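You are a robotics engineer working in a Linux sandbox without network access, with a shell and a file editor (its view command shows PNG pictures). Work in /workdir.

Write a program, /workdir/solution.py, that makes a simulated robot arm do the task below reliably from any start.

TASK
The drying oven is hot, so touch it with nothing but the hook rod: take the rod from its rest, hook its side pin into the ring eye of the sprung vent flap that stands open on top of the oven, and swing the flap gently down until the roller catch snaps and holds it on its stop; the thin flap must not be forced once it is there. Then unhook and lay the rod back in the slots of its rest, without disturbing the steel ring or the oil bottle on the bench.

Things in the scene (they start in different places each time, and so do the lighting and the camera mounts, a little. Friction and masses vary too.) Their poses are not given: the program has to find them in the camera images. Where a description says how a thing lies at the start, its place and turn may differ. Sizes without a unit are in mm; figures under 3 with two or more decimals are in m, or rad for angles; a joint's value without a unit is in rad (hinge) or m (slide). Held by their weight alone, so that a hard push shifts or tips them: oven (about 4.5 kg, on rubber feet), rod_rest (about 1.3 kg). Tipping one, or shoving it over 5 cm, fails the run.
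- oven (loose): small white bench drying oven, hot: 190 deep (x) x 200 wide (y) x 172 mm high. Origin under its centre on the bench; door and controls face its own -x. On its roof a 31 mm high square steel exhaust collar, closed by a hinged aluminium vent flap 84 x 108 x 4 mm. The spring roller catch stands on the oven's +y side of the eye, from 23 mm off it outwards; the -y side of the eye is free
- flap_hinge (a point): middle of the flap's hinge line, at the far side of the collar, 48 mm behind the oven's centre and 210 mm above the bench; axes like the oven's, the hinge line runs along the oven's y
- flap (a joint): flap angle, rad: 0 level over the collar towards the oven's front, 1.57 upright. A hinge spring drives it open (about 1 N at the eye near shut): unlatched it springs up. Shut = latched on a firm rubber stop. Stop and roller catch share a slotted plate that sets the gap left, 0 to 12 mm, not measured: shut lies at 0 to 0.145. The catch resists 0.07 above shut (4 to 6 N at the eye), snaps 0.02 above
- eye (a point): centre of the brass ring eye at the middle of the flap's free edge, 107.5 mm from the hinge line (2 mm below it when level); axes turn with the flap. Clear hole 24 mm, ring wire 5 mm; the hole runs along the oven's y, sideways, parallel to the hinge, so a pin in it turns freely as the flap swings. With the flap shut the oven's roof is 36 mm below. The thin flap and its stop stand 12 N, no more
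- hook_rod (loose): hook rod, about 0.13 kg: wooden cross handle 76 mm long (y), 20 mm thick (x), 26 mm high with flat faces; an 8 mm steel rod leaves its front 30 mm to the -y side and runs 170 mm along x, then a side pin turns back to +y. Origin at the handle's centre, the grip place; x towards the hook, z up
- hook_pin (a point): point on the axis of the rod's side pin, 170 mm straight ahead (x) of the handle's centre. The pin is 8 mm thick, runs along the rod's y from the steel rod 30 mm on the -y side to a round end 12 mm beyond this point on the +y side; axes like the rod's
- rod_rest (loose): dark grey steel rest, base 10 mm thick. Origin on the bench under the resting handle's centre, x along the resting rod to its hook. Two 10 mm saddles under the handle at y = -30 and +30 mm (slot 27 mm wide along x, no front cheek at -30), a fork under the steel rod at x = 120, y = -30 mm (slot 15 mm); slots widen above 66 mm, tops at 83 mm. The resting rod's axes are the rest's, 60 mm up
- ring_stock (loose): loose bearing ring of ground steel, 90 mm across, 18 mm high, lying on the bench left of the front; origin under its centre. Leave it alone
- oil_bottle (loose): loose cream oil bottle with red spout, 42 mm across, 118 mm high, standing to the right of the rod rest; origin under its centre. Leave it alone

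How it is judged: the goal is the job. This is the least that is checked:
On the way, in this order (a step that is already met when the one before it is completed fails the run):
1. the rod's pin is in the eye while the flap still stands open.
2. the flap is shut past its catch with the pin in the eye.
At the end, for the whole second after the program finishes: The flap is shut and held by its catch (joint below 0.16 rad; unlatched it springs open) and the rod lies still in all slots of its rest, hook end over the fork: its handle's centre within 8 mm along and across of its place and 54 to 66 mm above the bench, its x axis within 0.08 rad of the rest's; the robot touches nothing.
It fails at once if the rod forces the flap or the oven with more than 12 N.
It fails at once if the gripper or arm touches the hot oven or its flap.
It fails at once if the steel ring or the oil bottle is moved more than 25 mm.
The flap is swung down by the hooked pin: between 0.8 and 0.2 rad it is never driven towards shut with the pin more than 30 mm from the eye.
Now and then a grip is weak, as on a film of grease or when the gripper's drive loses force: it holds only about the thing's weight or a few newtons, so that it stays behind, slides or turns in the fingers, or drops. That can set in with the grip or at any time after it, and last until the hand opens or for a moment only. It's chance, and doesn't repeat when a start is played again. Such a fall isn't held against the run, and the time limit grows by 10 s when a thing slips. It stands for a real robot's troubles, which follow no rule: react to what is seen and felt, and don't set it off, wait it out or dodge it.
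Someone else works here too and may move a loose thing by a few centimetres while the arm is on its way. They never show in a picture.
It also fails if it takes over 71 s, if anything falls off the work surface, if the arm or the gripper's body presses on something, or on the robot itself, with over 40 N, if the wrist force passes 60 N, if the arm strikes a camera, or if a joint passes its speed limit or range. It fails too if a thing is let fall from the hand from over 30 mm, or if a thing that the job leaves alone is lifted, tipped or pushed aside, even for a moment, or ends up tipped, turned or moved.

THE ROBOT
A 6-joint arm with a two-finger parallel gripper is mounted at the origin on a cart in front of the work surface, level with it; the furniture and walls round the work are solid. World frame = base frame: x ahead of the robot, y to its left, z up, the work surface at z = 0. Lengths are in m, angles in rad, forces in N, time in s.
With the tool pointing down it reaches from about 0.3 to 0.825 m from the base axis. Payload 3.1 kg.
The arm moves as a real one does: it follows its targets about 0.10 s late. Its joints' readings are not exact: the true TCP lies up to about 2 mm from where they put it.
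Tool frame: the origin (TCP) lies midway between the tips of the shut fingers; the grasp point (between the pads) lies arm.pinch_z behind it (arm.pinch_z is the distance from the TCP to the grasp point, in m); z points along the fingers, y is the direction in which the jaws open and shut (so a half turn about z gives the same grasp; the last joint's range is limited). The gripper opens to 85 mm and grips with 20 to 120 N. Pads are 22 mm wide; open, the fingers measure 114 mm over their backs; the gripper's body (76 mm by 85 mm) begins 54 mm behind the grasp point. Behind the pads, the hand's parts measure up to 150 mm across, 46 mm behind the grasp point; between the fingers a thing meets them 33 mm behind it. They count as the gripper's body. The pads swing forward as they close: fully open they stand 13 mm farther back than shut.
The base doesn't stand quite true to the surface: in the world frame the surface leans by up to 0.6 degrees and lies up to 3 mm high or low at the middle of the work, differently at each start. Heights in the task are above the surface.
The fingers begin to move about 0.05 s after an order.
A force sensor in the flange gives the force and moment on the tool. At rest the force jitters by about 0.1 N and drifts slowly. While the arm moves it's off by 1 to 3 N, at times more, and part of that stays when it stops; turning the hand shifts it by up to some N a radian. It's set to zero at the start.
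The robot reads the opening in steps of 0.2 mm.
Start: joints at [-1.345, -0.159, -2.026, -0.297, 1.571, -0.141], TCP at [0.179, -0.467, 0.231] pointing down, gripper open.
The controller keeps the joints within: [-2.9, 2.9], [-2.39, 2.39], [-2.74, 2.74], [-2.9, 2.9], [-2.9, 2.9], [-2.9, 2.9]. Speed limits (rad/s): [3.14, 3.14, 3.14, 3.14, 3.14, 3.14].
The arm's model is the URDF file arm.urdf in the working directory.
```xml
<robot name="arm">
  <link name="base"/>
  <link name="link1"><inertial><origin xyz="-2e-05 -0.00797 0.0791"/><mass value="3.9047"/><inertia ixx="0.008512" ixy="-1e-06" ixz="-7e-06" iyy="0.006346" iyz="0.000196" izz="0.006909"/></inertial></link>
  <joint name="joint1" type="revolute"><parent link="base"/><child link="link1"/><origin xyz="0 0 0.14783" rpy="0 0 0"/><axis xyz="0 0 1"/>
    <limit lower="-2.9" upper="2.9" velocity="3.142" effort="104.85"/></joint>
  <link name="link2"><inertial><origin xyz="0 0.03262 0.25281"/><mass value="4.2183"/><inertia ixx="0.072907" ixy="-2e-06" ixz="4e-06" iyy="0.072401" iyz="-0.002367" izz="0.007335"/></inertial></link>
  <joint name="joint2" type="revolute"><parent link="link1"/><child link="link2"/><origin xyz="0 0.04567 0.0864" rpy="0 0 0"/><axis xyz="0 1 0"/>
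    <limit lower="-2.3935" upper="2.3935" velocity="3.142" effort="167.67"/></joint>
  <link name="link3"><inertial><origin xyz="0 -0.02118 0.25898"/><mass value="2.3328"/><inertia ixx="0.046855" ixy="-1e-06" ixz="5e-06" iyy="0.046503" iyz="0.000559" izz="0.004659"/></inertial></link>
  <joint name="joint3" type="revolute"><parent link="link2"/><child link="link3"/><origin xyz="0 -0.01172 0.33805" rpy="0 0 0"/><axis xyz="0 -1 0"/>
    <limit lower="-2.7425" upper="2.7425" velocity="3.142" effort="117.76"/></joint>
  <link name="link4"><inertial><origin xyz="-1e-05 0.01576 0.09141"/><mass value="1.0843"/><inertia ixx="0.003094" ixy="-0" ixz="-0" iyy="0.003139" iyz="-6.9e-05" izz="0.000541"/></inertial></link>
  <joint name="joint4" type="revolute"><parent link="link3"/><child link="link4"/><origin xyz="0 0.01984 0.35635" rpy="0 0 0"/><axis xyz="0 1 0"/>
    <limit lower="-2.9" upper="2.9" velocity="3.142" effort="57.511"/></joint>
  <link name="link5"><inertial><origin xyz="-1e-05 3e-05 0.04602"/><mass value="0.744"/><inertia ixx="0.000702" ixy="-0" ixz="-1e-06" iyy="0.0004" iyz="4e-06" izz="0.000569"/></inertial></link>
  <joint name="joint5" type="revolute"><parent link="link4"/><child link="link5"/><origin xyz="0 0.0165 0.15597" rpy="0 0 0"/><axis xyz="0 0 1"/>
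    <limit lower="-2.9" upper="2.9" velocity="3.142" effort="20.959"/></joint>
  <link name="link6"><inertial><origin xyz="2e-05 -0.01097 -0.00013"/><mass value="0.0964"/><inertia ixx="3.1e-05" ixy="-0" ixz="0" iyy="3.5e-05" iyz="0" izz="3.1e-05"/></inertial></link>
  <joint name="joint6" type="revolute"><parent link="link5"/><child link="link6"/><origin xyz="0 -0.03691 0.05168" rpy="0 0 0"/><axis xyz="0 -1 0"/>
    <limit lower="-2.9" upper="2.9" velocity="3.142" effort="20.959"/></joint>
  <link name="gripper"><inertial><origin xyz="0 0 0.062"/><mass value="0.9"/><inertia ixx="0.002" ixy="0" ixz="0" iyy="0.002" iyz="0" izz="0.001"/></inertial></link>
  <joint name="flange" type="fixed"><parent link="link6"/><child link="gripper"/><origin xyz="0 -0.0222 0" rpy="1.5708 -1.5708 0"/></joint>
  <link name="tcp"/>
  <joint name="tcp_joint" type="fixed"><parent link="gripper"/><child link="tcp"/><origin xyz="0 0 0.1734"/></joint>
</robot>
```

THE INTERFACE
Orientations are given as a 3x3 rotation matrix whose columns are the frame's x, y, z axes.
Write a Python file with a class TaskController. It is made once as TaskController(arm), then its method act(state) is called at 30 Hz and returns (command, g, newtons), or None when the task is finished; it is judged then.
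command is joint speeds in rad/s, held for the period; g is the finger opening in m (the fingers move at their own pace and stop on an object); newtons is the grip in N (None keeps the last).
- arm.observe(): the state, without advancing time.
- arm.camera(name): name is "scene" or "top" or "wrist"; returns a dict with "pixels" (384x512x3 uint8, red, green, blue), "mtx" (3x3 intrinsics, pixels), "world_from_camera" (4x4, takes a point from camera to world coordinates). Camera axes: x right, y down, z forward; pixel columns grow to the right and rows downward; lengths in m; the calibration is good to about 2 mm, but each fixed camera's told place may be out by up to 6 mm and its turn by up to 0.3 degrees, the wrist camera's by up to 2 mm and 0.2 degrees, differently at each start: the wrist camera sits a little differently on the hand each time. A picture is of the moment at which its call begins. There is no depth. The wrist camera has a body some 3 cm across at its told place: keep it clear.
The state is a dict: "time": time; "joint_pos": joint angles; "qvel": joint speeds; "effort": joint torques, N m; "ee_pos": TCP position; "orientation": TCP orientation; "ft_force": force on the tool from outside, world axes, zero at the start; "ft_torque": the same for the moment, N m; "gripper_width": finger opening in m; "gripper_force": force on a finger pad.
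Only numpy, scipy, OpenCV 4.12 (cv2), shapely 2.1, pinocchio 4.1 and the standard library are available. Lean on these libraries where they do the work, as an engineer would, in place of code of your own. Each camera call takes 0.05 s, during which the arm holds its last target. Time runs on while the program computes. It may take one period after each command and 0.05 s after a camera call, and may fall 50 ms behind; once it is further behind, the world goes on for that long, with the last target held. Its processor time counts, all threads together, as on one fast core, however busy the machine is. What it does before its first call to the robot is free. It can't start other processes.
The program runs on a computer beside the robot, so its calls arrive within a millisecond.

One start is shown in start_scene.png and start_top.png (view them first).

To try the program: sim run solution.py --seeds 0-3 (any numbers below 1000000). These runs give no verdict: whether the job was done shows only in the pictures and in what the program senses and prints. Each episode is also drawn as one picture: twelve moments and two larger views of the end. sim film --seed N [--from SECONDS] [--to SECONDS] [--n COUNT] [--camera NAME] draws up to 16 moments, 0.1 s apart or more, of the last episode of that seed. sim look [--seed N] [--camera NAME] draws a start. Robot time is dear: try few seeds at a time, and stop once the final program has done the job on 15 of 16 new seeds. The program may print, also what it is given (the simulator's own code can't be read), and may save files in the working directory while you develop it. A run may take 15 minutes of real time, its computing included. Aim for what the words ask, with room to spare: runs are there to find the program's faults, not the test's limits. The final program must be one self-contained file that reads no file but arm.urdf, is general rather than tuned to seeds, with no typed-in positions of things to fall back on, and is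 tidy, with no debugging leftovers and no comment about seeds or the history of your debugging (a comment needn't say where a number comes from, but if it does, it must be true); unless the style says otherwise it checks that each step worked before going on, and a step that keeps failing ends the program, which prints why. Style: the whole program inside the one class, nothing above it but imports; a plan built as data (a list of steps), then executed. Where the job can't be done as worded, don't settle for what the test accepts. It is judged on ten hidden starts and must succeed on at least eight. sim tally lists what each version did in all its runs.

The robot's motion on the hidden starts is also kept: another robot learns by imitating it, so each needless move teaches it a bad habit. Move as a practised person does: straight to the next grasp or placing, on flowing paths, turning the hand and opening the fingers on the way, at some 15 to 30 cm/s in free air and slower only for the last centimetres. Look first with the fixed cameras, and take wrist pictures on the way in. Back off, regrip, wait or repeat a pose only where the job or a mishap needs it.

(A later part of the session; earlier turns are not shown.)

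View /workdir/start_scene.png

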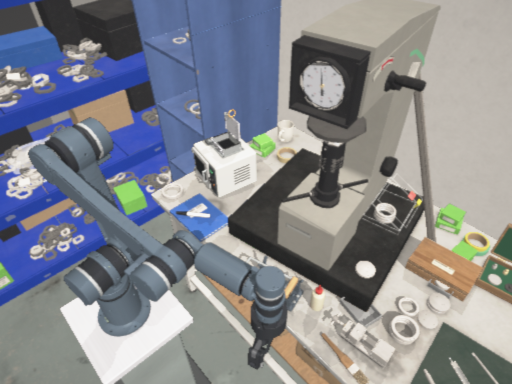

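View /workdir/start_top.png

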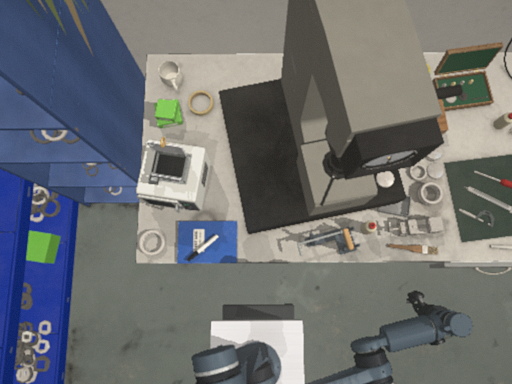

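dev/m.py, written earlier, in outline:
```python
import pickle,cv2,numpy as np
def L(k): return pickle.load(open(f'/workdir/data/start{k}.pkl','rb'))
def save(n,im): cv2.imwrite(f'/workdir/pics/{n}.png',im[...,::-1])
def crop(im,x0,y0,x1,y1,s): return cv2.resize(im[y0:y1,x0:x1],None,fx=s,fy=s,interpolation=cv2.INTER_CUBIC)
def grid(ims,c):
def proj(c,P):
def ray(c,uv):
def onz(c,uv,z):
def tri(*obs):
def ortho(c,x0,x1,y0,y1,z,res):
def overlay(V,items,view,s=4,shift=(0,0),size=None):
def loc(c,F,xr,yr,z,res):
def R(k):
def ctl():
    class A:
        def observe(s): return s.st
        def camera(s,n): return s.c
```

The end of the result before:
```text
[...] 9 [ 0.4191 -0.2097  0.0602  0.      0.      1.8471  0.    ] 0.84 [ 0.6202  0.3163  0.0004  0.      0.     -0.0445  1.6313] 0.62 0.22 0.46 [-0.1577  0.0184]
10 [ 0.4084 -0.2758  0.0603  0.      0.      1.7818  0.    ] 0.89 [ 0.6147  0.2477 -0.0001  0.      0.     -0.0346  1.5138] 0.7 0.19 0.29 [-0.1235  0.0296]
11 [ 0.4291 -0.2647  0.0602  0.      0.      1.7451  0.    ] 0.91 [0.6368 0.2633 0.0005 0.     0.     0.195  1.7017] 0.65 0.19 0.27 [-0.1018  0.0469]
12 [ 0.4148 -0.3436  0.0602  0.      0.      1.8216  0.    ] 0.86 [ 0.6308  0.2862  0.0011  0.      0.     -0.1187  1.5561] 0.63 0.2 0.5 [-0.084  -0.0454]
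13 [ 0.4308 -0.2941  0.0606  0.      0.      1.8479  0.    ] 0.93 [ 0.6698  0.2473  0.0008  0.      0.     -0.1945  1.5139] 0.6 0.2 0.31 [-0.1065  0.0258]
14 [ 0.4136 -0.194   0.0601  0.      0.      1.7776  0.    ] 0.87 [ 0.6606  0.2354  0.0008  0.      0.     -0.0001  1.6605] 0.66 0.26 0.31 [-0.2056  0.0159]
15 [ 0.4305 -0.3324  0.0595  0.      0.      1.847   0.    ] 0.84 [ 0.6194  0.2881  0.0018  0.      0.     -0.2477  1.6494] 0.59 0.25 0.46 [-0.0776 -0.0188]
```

View /workdir/pics/b.png

```bash
cd /workdir; cat > dev/go.sh <<'E'
cd /workdir; cat solution.py dev/wrap.py > dev/logged.py; sim run dev/logged.py --seeds $1
E
cat > dev/show.py <<'E'
from m import *
import sys,pinocchio as pin
k=int(sys.argv[1]);r=R(k);C,view=ctl()
print([(round(t,1),n) for t,n in r['steps']])
for f in r['fits']:
    if f[1]!='survey' or len(sys.argv)>4: print('%.2f'%f[0],f[1],f[2],f[3],f[4],f[5],round(f[6],2))
if len(sys.argv)>2:
    names=sys.argv[2].split(',');n=int(sys.argv[3])
    for i,(st,cur,lead,q,t) in enumerate(r['ticks']):
        if (cur in names or names==['all']) and i%n==0:
            C.state=st;h=C.hand();w=C.wrench()
            print('%.2f %-8s'%(st['time'],cur),(h.translation*1e3).round(1),((lead[:3,3]-h.translation)*1e3).round(1),w[:3].round(1),w[3:].round(3),'w%.1f f%.0f'%(st['gripper_width']*1e3,st['gripper_force']),'cpu%.0f'%(t*1e3))
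ims=[]
for i,(n,st,c) in enumerate(r['pics']):
    if n!='wrist': continue
    v=view(n,st,c);im=c['pixels'].copy()
    best={}
    for f in r['fits']:
        if f[3]-len(f[4])<=i<f[3] and 'wrist' in f[4]:
            key=(f[2],np.linalg.norm(f[5][:3])<.1)
            if key not in best or f[6]>best[key][6]: best[key]=f
    for f in best.values():
        if f[2]=='?': continue
        v.pose=pin.SE3(f[7])
        for p in C.outline(getattr(C,f[2]),f[5],v).uv: im[int(round(p[1])),int(round(p[0]))]=(255,0,0)
    cv2.putText(im,'%d %.1f'%(i,st['time']),(5,20),0,.6,(255,255,0),2);ims.append(im)
if ims: save('a',grid(ims,3 if len(ims)<10 else 4))
E
bash dev/go.sh 0-0; cd dev; python3 show.py 0 grip,lift,hook,swing,latch,unhook,lay 2
```

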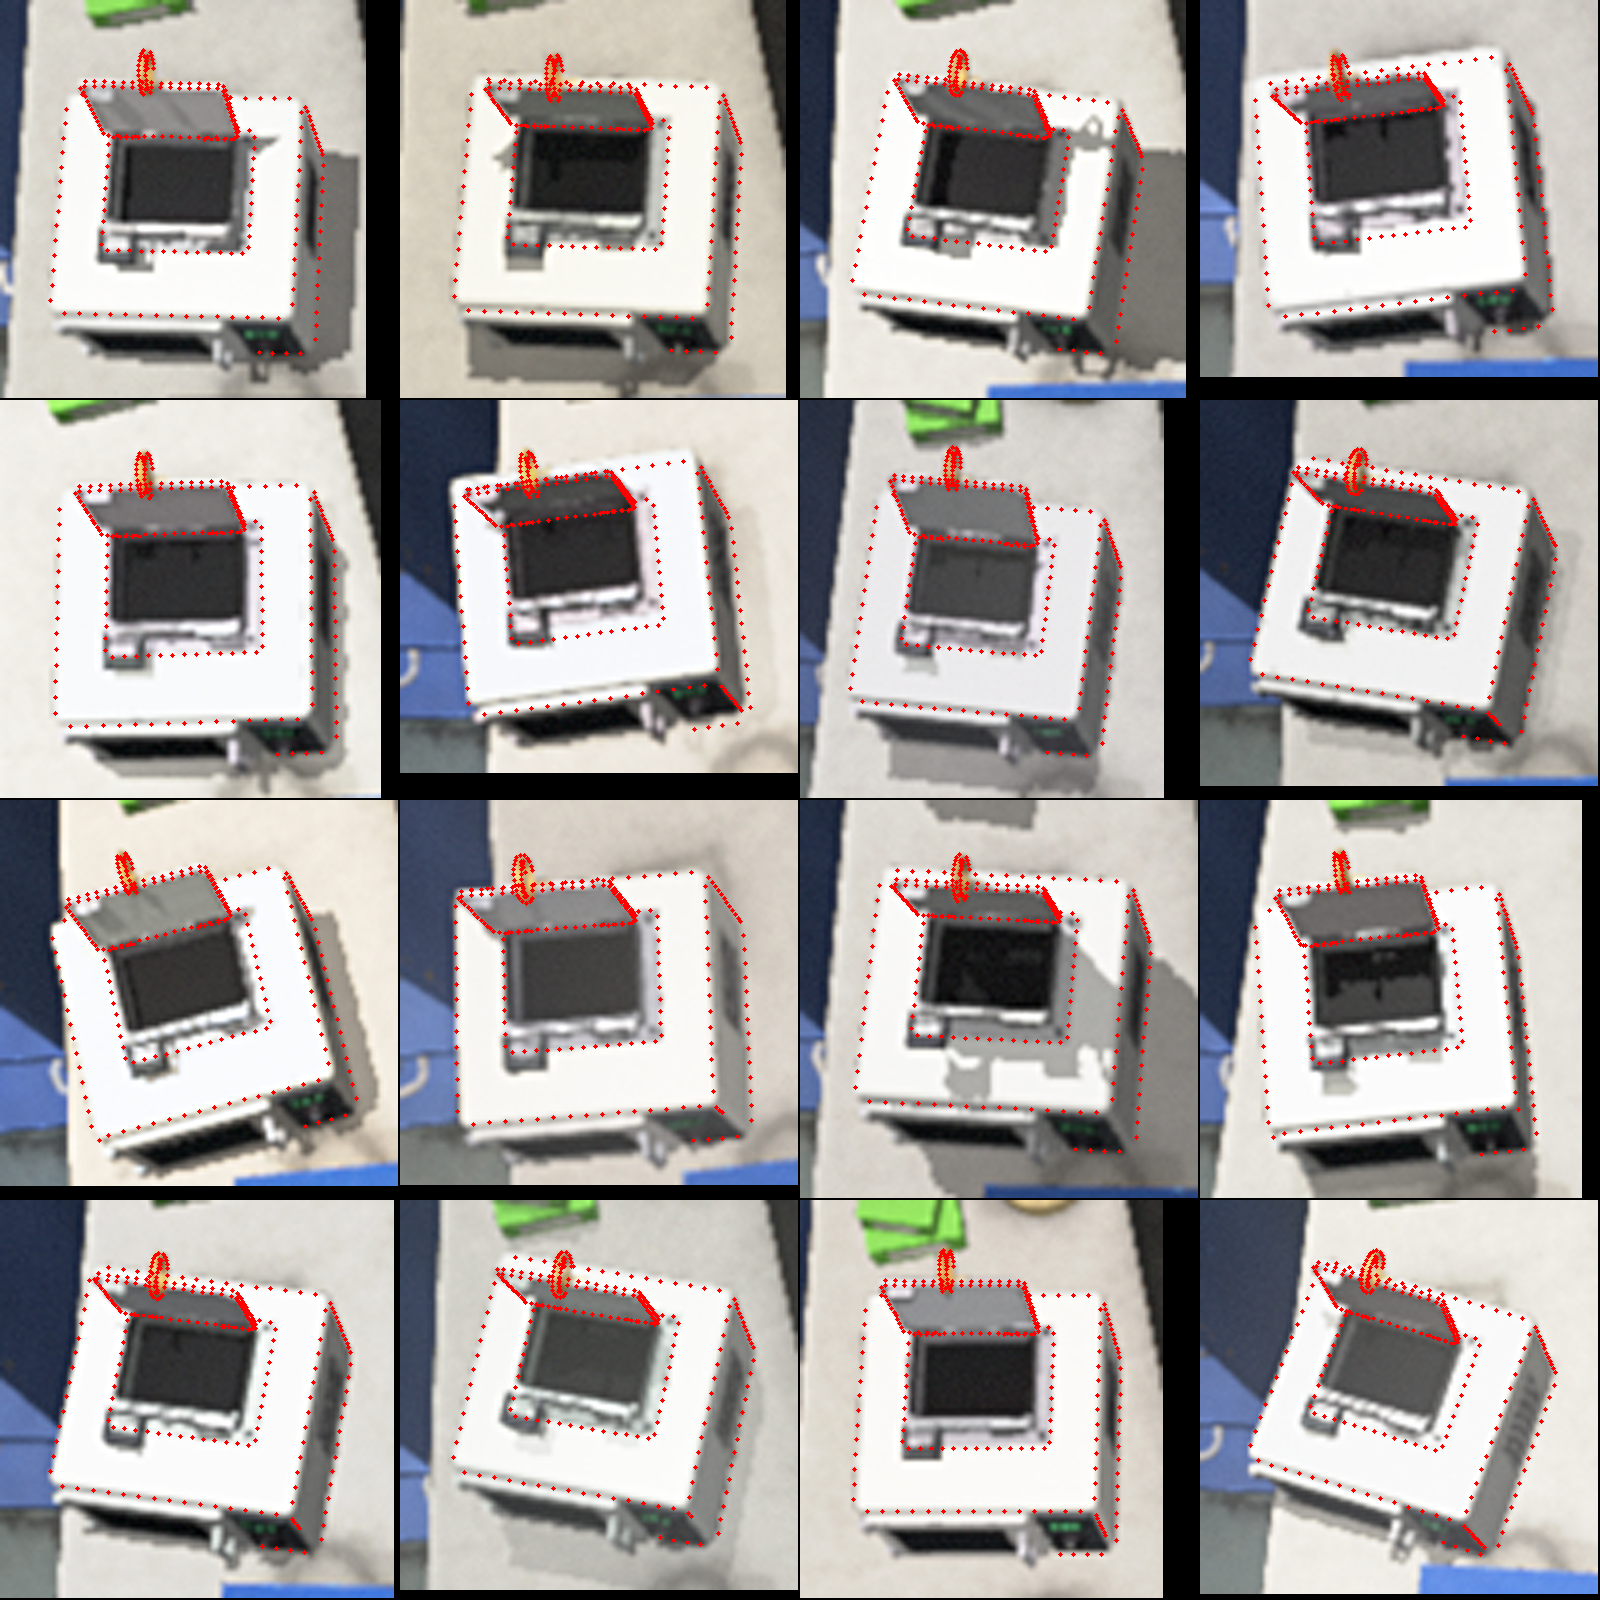

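```text
seed 0: ran (17.42 s, 0.15 s of it while the program computed)
  peaks (forces smoothed over 0.04 s; joint_speed as a share of its limit): {'wrist_N': 11.84, 'joint_speed': 0.54}
  printed:
    /workdir/data/run0.pkl
    Done: the flap is latched and the rod lies in its rest.
seed 0 drawn, picture: /workdir/pics/film_19_0.png
1 run
[(0.0, 'survey'), (0.0, 'reach'), (3.1, 'grip'), (3.5, 'lift'), (3.8, 'carry'), (6.2, 'hook'), (7.5, 'swing'), (8.5, 'latch'), (10.3, 'unhook'), (11.3, 'bring back'), (13.6, 'lay'), (14.7, 'let go')]
2.02 reach rod_model 3 ['wrist'] [ 0.4135 -0.1919  0.0635  0.      0.      1.8455  0.    ] 0.85
2.33 reach rod_model 4 ['wrist'] [ 0.4133 -0.1923  0.064   0.      0.      1.8433  0.    ] 0.89
2.33 reach rest_model 4 ['wrist'] [ 0.4148 -0.1916  0.0093  0.      0.      1.8515  0.    ] 0.83
3.78 lift rod_model 5 ['wrist'] [-0.0011  0.0006 -0.0014  0.0508  0.0021  0.0001  0.    ] 0.9
6.20 carry rod_model 6 ['wrist'] [-0.0011  0.0005 -0.0022  0.0388  0.0007  0.0004  0.    ] 0.84
6.20 carry oven_model 8 ['wrist', 'top', 'scene'] [ 0.6355  0.249   0.0005  0.      0.     -0.0294  1.7289] 0.59
13.62 bring back rod_model 9 ['wrist'] [-0.0011  0.0008 -0.0008  0.0192 -0.0003 -0.0027  0.    ] 0.83
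13.62 bring back rest_model 9 ['wrist'] [ 0.4148 -0.1917  0.0098  0.      0.      1.8529  0.    ] 0.8
16.07 let go rod_model 10 ['wrist'] [ 0.4155 -0.1931  0.0638  0.      0.      1.8609  0.    ] 0.8
3.15 grip     [ 415.1 -191.8   67.5] [-1.8 -0.5 -3.5] [-2.8  8.5 -2.4] [0.48  0.096 0.043] w37.9 f0 cpu2
3.22 grip     [ 414.5 -192.    65.7] [-1.2 -0.4 -1.6] [-2.9  8.6 -1.2] [0.47  0.083 0.055] w36.6 f0 cpu2
3.28 grip     [ 414.1 -192.1   64.9] [-0.8 -0.2 -0.9] [-2.5  8.7 -1.2] [0.46  0.075 0.047] w27.2 f0 cpu0
3.35 grip     [ 414.3 -192.2   65. ] [-1.  -0.1 -1. ] [-2.6  8.8  1. ] [ 0.395 -0.199  0.107] w18.3 f96 cpu0
3.42 grip     [ 414.2 -192.3   65. ] [-0.9  0.  -1. ] [-2.2  8.7  0.7] [ 0.43  -0.131  0.072] w18.3 f98 cpu0
3.48 lift     [ 414.2 -192.3   65. ] [-0.9  0.   9. ] [-1.1  9.7  3.4] [ 0.503 -0.328  0.126] w18.3 f98 cpu2
3.55 lift     [ 414.2 -192.3   65. ] [-0.9  0.  19. ] [-2.8  8.1  3.2] [0.255 0.011 0.057] w18.3 f98 cpu0
3.62 lift     [ 414.1 -192.3   65. ] [-0.8  0.  29. ] [-3.   7.7  1.4] [0.227 0.103 0.013] w18.3 f98 cpu3
3.68 lift     [ 412.3 -192.1   65.3] [ 1.  -0.3 48.7] [-2.1  8.7 -4.2] [0.592 0.1   0.066] w18.3 f98 cpu1
3.75 lift     [ 411.4 -191.8   69.9] [ 1.9 -0.5 64.1] [-2.4  8.2 -4.6] [0.531 0.138 0.05 ] w18.3 f98 cpu0
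6.20 hook     [529.6 202.1 379.3] [ 6.4 15.   5.3] [ 2.3 -0.7 -2.8] [ 0.337 -0.058  0.024] w18.3 f98 cpu92
6.42 hook     [534.7 212.  383.6] [ 0.1  6.2 -7.9] [ 0.9 -1.7 -4.4] [ 0.239  0.044 -0.006] w18.3 f98 cpu0
6.48 hook     [535.8 214.1 385.6] [ -2.2   5.3 -18.8] [ 1.9 -1.2 -3. ] [ 0.29  -0.039  0.016] w18.3 f98 cpu1
6.55 hook     [535.9 215.3 385.5] [ -3.6   5.1 -27.6] [ 1.6 -2.  -3.7] [0.262 0.006 0.012] w18.3 f98 cpu2
6.62 hook     [536.  216.4 384.6] [ -4.8   5.1 -35.6] [ 1.4 -1.4 -1.9] [ 0.209  0.045 -0.009] w18.3 f98 cpu2
6.68 hook     [536.2 217.9 377.9] [ -6.3   4.7 -37.8] [ 3.9 -1.1 -1.7] [ 0.298 -0.028  0.019] w18.3 f98 cpu0
6.75 hook     [534.9 219.  366.8] [ -6.1   4.7 -35.6] [ 2.6 -1.3 -3.4] [ 0.307 -0.025  0.022] w18.3 f98 cpu0
6.82 hook     [533.8 220.1 357.7] [ -5.    4.2 -30.5] [ 2.7 -1.4 -3.6] [ 0.286 -0.031  0.019] w18.3 f98 cpu0
6.88 hook     [532.6 221.3 348.9] [ -3.8   3.7 -25.8] [ 3.1 -1.  -1.9] [ 0.288 -0.047  0.025] w18.3 f98 cpu0
6.95 hook     [531.4 222.4 340.2] [ -2.6   3.3 -21.1] [ 1.9 -1.3 -2.6] [ 0.274 -0.021  0.02 ] w18.3 f98 cpu0
7.02 hook     [530.5 223.3 332.5] [ -1.5   6.5 -13.3] [ 2.2 -1.3 -3.5] [ 0.289 -0.02   0.019] w18.3 f98 cpu2
7.08 hook     [529.9 224.1 326.4] [-0.8  9.8 -7.2] [ 2.7 -1.  -3.5] [ 0.292 -0.027  0.014] w18.3 f98 cpu2
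7.15 hook     [529.5 225.1 322.4] [-0.3 13.  -3.2] [ 2.5 -1.  -2.8] [ 0.268 -0.035  0.015] w18.3 f98 cpu2
7.22 hook     [529.2 226.6 320.4] [ 0.1 15.6 -1.2] [ 2.4 -0.9 -4. ] [ 0.285 -0.039  0.019] w18.3 f98 cpu0
7.28 hook     [528.9 229.  320.8] [ 0.5 17.4 -1.6] [ 3.4 -1.3 -3.3] [ 0.267 -0.067  0.027] w18.3 f98 cpu0
7.35 hook     [528.  232.1 320.3] [ 1.5 18.4 -1.1] [ 2.7 -2.  -1.8] [0.188 0.004 0.003] w18.3 f98 cpu0
7.42 hook     [527.7 236.2 317.9] [ 1.9 18.4  1.3] [ 1.4 -1.5 -4.6] [ 0.28   0.013 -0.003] w18.3 f98 cpu3
7.48 hook     [528.7 240.7 318.7] [ 1.  14.   0.5] [ 2.9 -1.1 -3.4] [ 0.265 -0.037  0.017] w18.3 f98 cpu2
7.55 swing    [529.1 245.1 319.3] [-4.9  9.8  0.5] [ 2.9 -0.9 -3. ] [ 0.282 -0.028  0.019] w18.3 f98 cpu2
7.62 swing    [529.2 249.  319.1] [-16.    6.2   1.2] [ 2.6 -1.1 -3.6] [ 0.283 -0.038  0.021] w18.3 f98 cpu0
7.68 swing    [528.9 252.2 318.8] [-26.7   3.3   0.7] [ 2.3 -1.  -3.2] [ 0.305 -0.05   0.03 ] w18.3 f98 cpu2
7.75 swing    [527.5 254.1 318.7] [-36.3   1.7  -1.1] [ 2.1 -1.4 -3.5] [ 0.242 -0.019  0.013] w18.3 f98 cpu0
7.82 swing    [524.7 255.3 318.8] [-44.1   0.8  -4.1] [ 4.  -0.3 -3.8] [ 0.313 -0.117  0.033] w18.3 f98 cpu0
7.88 swing    [517.9 254.5 319.4] [-47.5   1.9  -8.7] [ 3.2 -0.8 -2.3] [ 0.287 -0.063  0.026] w18.3 f98 cpu0
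7.95 swing    [509.  253.  319.4] [-48.4   3.7 -13.8] [ 3.2 -0.5 -2.1] [ 0.296 -0.231  0.085] w18.3 f98 cpu0
8.02 swing    [498.6 251.6 317.9] [-47.3   5.4 -18.4] [ 3.9 -2.3 -2.3] [ 0.219 -0.322  0.094] w18.3 f98 cpu0
8.08 swing    [487.3 252.1 315.1] [-44.5   5.2 -22.5] [ 3.5 -0.4 -2.3] [ 0.241 -0.233  0.029] w18.3 f98 cpu0
8.15 swing    [476.8 252.8 311.5] [-41.8   4.7 -26.7] [ 2.4 -1.6 -2.5] [ 0.241 -0.235  0.033] w18.3 f98 cpu0
8.22 swing    [467.  253.2 307. ] [-39.    4.5 -30.8] [ 2.4 -0.8 -1.8] [ 0.238 -0.23   0.042] w18.3 f98 cpu2
8.28 swing    [457.6 253.6 301.5] [-35.7   4.3 -34.5] [ 3.6 -0.9 -2.5] [ 0.232 -0.239  0.047] w18.3 f98 cpu0
8.35 swing    [448.9 253.9 295. ] [-32.    4.1 -37.8] [ 2.3 -2.4 -1.5] [ 0.225 -0.244  0.029] w18.3 f98 cpu1
8.42 swing    [441.  254.2 287.6] [-28.1   3.9 -40.7] [ 2.5 -1.4 -1.5] [ 0.222 -0.225  0.028] w18.3 f98 cpu0
8.48 swing    [433.8 254.6 279.5] [-24.    3.7 -43.1] [ 2.7 -1.6 -1.2] [ 0.215 -0.248  0.033] w18.3 f98 cpu0
8.55 latch    [427.5 254.9 270.5] [-17.9   3.3 -35.1] [ 2.6 -1.4 -2.2] [ 0.216 -0.22   0.011] w18.3 f98 cpu0
8.62 latch    [422.1 255.3 261.1] [-12.6   3.  -26.6] [ 2.6 -2.8 -2.5] [ 0.192 -0.215  0.006] w18.3 f98 cpu0
8.68 latch    [417.5 255.8 251.6] [ -8.2   2.5 -18. ] [ 2.4 -1.8 -3.1] [ 0.223 -0.202  0.005] w18.3 f98 cpu0
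8.75 latch    [414.  256.5 243.5] [ -4.8   1.8 -10.8] [ 3.1 -0.9 -2.8] [ 0.232 -0.162 -0.001] w18.3 f98 cpu0
8.82 latch    [411.6 257.4 238.1] [-2.7  0.8 -6.4] [ 1.9 -0.7 -3.7] [ 0.239 -0.15  -0.007] w18.3 f98 cpu0
8.88 latch    [410.3 258.3 235.4] [-1.5 -0.  -4.6] [ 2.4 -1.1 -3. ] [ 0.249 -0.184  0.009] w18.3 f98 cpu0
8.95 latch    [409.7 258.7 234.2] [-1.1 -0.5 -4.3] [ 1.8 -1.5 -2.3] [ 0.217 -0.18   0.001] w18.3 f98 cpu2
9.02 latch    [409.4 258.7 233.3] [-0.9 -0.5 -4.3] [ 2.5 -1.4 -1.9] [ 0.233 -0.189  0.036] w18.3 f98 cpu0
9.08 latch    [409.2 258.6 232.3] [-0.8 -0.4 -4.2] [ 1.8 -1.6 -2. ] [ 0.238 -0.194  0.035] w18.3 f98 cpu0
9.15 latch    [408.9 258.5 231.3] [-0.7 -0.2 -4.1] [ 2.7 -1.2 -2.1] [ 0.253 -0.186  0.048] w18.3 f98 cpu2
9.22 latch    [408.7 258.4 230.4] [-0.6 -0.1 -4.2] [ 2.4 -1.7 -2.1] [ 0.251 -0.201  0.046] w18.3 f98 cpu0
9.28 latch    [408.5 258.3 229.6] [-0.5 -0.1 -4.3] [ 2.7 -1.2 -1.7] [ 0.241 -0.198  0.042] w18.3 f98 cpu1
9.35 latch    [408.4 258.3 228.8] [-0.5 -0.  -4.4] [ 3.1 -1.1 -2.1] [ 0.247 -0.212  0.048] w18.3 f98 cpu0
9.42 latch    [408.2 258.2 228.1] [-0.5  0.  -4.6] [ 2.7 -1.1 -2.2] [ 0.245 -0.2    0.043] w18.3 f98 cpu1
9.48 latch    [408.1 258.2 227.3] [-0.4  0.1 -4.9] [ 2.9 -1.2 -2.1] [ 0.232 -0.207  0.034] w18.3 f98 cpu0
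9.55 latch    [408.  258.2 226.7] [-0.4  0.1 -5.1] [ 2.8 -1.2 -2.3] [ 0.237 -0.205  0.038] w18.3 f98 cpu0
9.62 latch    [407.9 258.2 226. ] [-0.3  0.1 -5.4] [ 3.  -1.4 -2. ] [ 0.232 -0.206  0.031] w18.3 f98 cpu2
9.68 latch    [407.9 258.2 225.4] [-0.4  0.1 -5.7] [ 2.5 -1.8 -1.5] [ 0.174 -0.218 -0.004] w18.3 f98 cpu2
9.75 latch    [407.9 258.4 224.5] [-0.5 -0.1 -5.7] [ 1.9 -1.8 -0.4] [ 0.168 -0.405  0.051] w18.3 f98 cpu0
9.82 latch    [408.  258.6 223.7] [-0.6 -0.3 -5.8] [ 1.8 -1.3  0.7] [ 0.069 -0.53  -0.05 ] w18.3 f98 cpu0
9.88 latch    [408.5 257.9 222.9] [-1.1  0.4 -6. ] [ 1.2 -1.   1.5] [ 0.145 -0.636  0.047] w18.3 f98 cpu2
9.95 latch    [408.6 257.8 221.8] [-1.3  0.5 -5.8] [ 3.2 -1.5  1.4] [ 0.041 -0.729  0.021] w18.3 f98 cpu0
10.02 latch    [406.7 258.7 218.7] [ 0.7 -0.4 -0.4] [ 1.6 -1.3 -3. ] [ 0.14  -0.35   0.034] w18.3 f98 cpu0
10.08 latch    [406.6 258.9 217.9] [ 0.8 -0.6  0.4] [ 1.7 -0.4 -0.3] [ 0.13  -0.376 -0.032] w18.3 f98 cpu0
10.15 latch    [406.8 258.9 217.9] [ 0.6 -0.6  0.4] [ 2.3 -0.8 -0.2] [ 0.099 -0.499 -0.028] w18.3 f98 cpu0
10.22 latch    [406.8 258.9 217.9] [ 0.6 -0.7  0.4] [ 2.1 -1.  -0. ] [ 0.097 -0.465 -0.035] w18.3 f98 cpu0
10.28 unhook   [406.9 258.9 217.9] [ 0.8 -0.7  2.5] [ 2.5 -0.7  0. ] [ 0.087 -0.454 -0.044] w18.3 f98 cpu2
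10.35 unhook   [406.8 258.9 217.9] [ 1.1 -0.7  6.7] [ 2.1 -1.3  0. ] [ 0.065 -0.449 -0.072] w18.3 f98 cpu1
10.42 unhook   [406.9 258.9 217.9] [ 1.2 -2.5  8.8] [ 1.5 -0.9  0.4] [ 0.094 -0.402 -0.085] w18.3 f98 cpu0
10.48 unhook   [406.9 258.8 217.9] [ 1.1 -6.3  8.8] [ 2.1 -0.8 -0.1] [ 0.132 -0.39  -0.016] w18.3 f98 cpu1
10.55 unhook   [406.8 258.3 217.9] [ 1.1 -9.7  8.8] [3.3 0.2 1. ] [ 0.233 -0.683  0.139] w18.3 f98 cpu0
10.62 unhook   [406.5 257.  218.1] [  1.3 -12.3   8.6] [ 3.3 -0.3 -0.1] [ 0.227 -0.743  0.115] w18.3 f98 cpu0
10.68 unhook   [405.9 256.3 219.6] [  1.8 -15.4   7. ] [ 4.  -0.9 -0.9] [ 0.206 -0.465  0.072] w18.3 f98 cpu0
10.75 unhook   [405.9 254.3 221.5] [  1.7 -17.3   5.2] [ 1.5 -1.3 -3.7] [0.301 0.007 0.007] w18.3 f98 cpu0
10.82 unhook   [407.8 251.4 225.5] [ -0.4 -18.2   1.2] [ 2.7 -1.2 -2.6] [ 0.309 -0.09   0.031] w18.3 f98 cpu0
10.88 unhook   [408.2 247.3 227.3] [ -0.9 -18.1  -0.6] [ 2.5 -0.7 -2.1] [ 0.286 -0.051  0.026] w18.3 f98 cpu0
10.95 unhook   [407.5 242.7 226.5] [ -3.6 -14.    8.5] [ 3.1 -1.1 -3.8] [ 0.298 -0.031  0.027] w18.3 f98 cpu0
11.02 unhook   [406.9 238.3 226.1] [ -6.3 -10.2  17.2] [ 2.8 -1.2 -3.5] [ 0.285 -0.039  0.023] w18.3 f98 cpu0
11.08 unhook   [406.4 234.4 226.5] [-9.2 -6.8 25.2] [ 2.3 -1.6 -5. ] [ 0.284 -0.012  0.015] w18.3 f98 cpu0
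11.15 unhook   [406.6 231.7 229.6] [-12.7  -4.8  30.4] [ 2.5 -0.6 -4.8] [ 0.321 -0.083  0.036] w18.3 f98 cpu2
11.22 unhook   [404.8 228.8 234.1] [-14.3  -2.3  34.3] [ 2.  -0.3 -4.2] [ 0.265 -0.068  0.034] w18.3 f98 cpu2
11.28 unhook   [400.6 225.5 237.3] [-13.4   0.4  39.4] [ 1.9 -1.4 -5.3] [0.295 0.008 0.016] w18.3 f98 cpu1
13.62 lay      [ 411.1 -194.6  166.8] [  3.8   4.1 -39.8] [-3.1  9.2 -3.7] [0.594 0.221 0.025] w18.3 f98 cpu30
13.73 lay      [ 412.1 -195.7  156.5] [  3.    5.4 -38.5] [-1.7  8.7 -2.7] [0.594 0.062 0.074] w18.3 f98 cpu0
13.80 lay      [ 413.4 -195.8  151.1] [  1.7   5.4 -42. ] [-3.4  9.2 -0.6] [0.511 0.126 0.05 ] w18.3 f98 cpu0
13.87 lay      [ 413.4 -195.1  141.7] [  1.8   4.7 -41.6] [-1.7  9.5 -2.4] [0.583 0.063 0.076] w18.3 f98 cpu0
13.93 lay      [ 413.6 -195.1  132.8] [  1.7   4.7 -39.3] [-2.5  9.6 -2.4] [0.573 0.11  0.061] w18.3 f98 cpu2
14.00 lay      [ 413.7 -195.4  123.8] [  1.6   5.1 -34.5] [-1.6  8.2 -1.8] [0.537 0.089 0.056] w18.3 f98 cpu0
14.07 lay      [ 413.5 -196.   114.9] [  1.7   5.6 -29.7] [-1.7  8.5 -2.1] [0.572 0.115 0.063] w18.3 f98 cpu0
14.13 lay      [ 413.5 -196.2  106.6] [  1.8   5.8 -25.6] [-2.2  8.8 -3.2] [0.575 0.105 0.053] w18.3 f98 cpu0
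14.20 lay      [ 413.5 -196.2   99.5] [  1.8   5.9 -22.7] [-2.1  8.6 -3.1] [0.57  0.116 0.065] w18.3 f98 cpu0
14.27 lay      [ 413.5 -196.3   93.9] [  1.7   6.  -21.2] [-2.9  9.4 -3. ] [0.566 0.101 0.06 ] w18.3 f98 cpu2
14.33 lay      [ 413.6 -196.4   89.4] [  1.6   6.1 -18.8] [-2.4  8.6 -2.6] [0.561 0.107 0.055] w18.3 f98 cpu0
14.40 lay      [ 413.8 -196.4   85.2] [  1.4   6.1 -14.6] [-0.8  9.3  0.2] [ 0.62  -0.4    0.102] w18.3 f98 cpu0
14.47 lay      [ 415.6 -196.2   83.4] [ -0.4   5.8 -12.8] [ 0.2 13.1 13.7] [ 0.979 -0.314  0.216] w18.3 f100 cpu1
14.53 lay      [ 415.3 -194.6   78.4] [-0.1  4.2 -7.8] [-0.6  6.4 -3. ] [ 0.389 -0.083  0.092] w18.3 f98 cpu0
14.60 lay      [ 414.4 -194.2   74.6] [ 0.8  3.9 -4. ] [-2.4  8.7 -3.1] [0.586 0.148 0.043] w18.3 f98 cpu0
14.67 lay      [ 414.5 -193.8   72.9] [ 0.8  3.4 -2.3] [-2.7  8.9 -3. ] [0.592 0.138 0.051] w18.3 f98 cpu0
```

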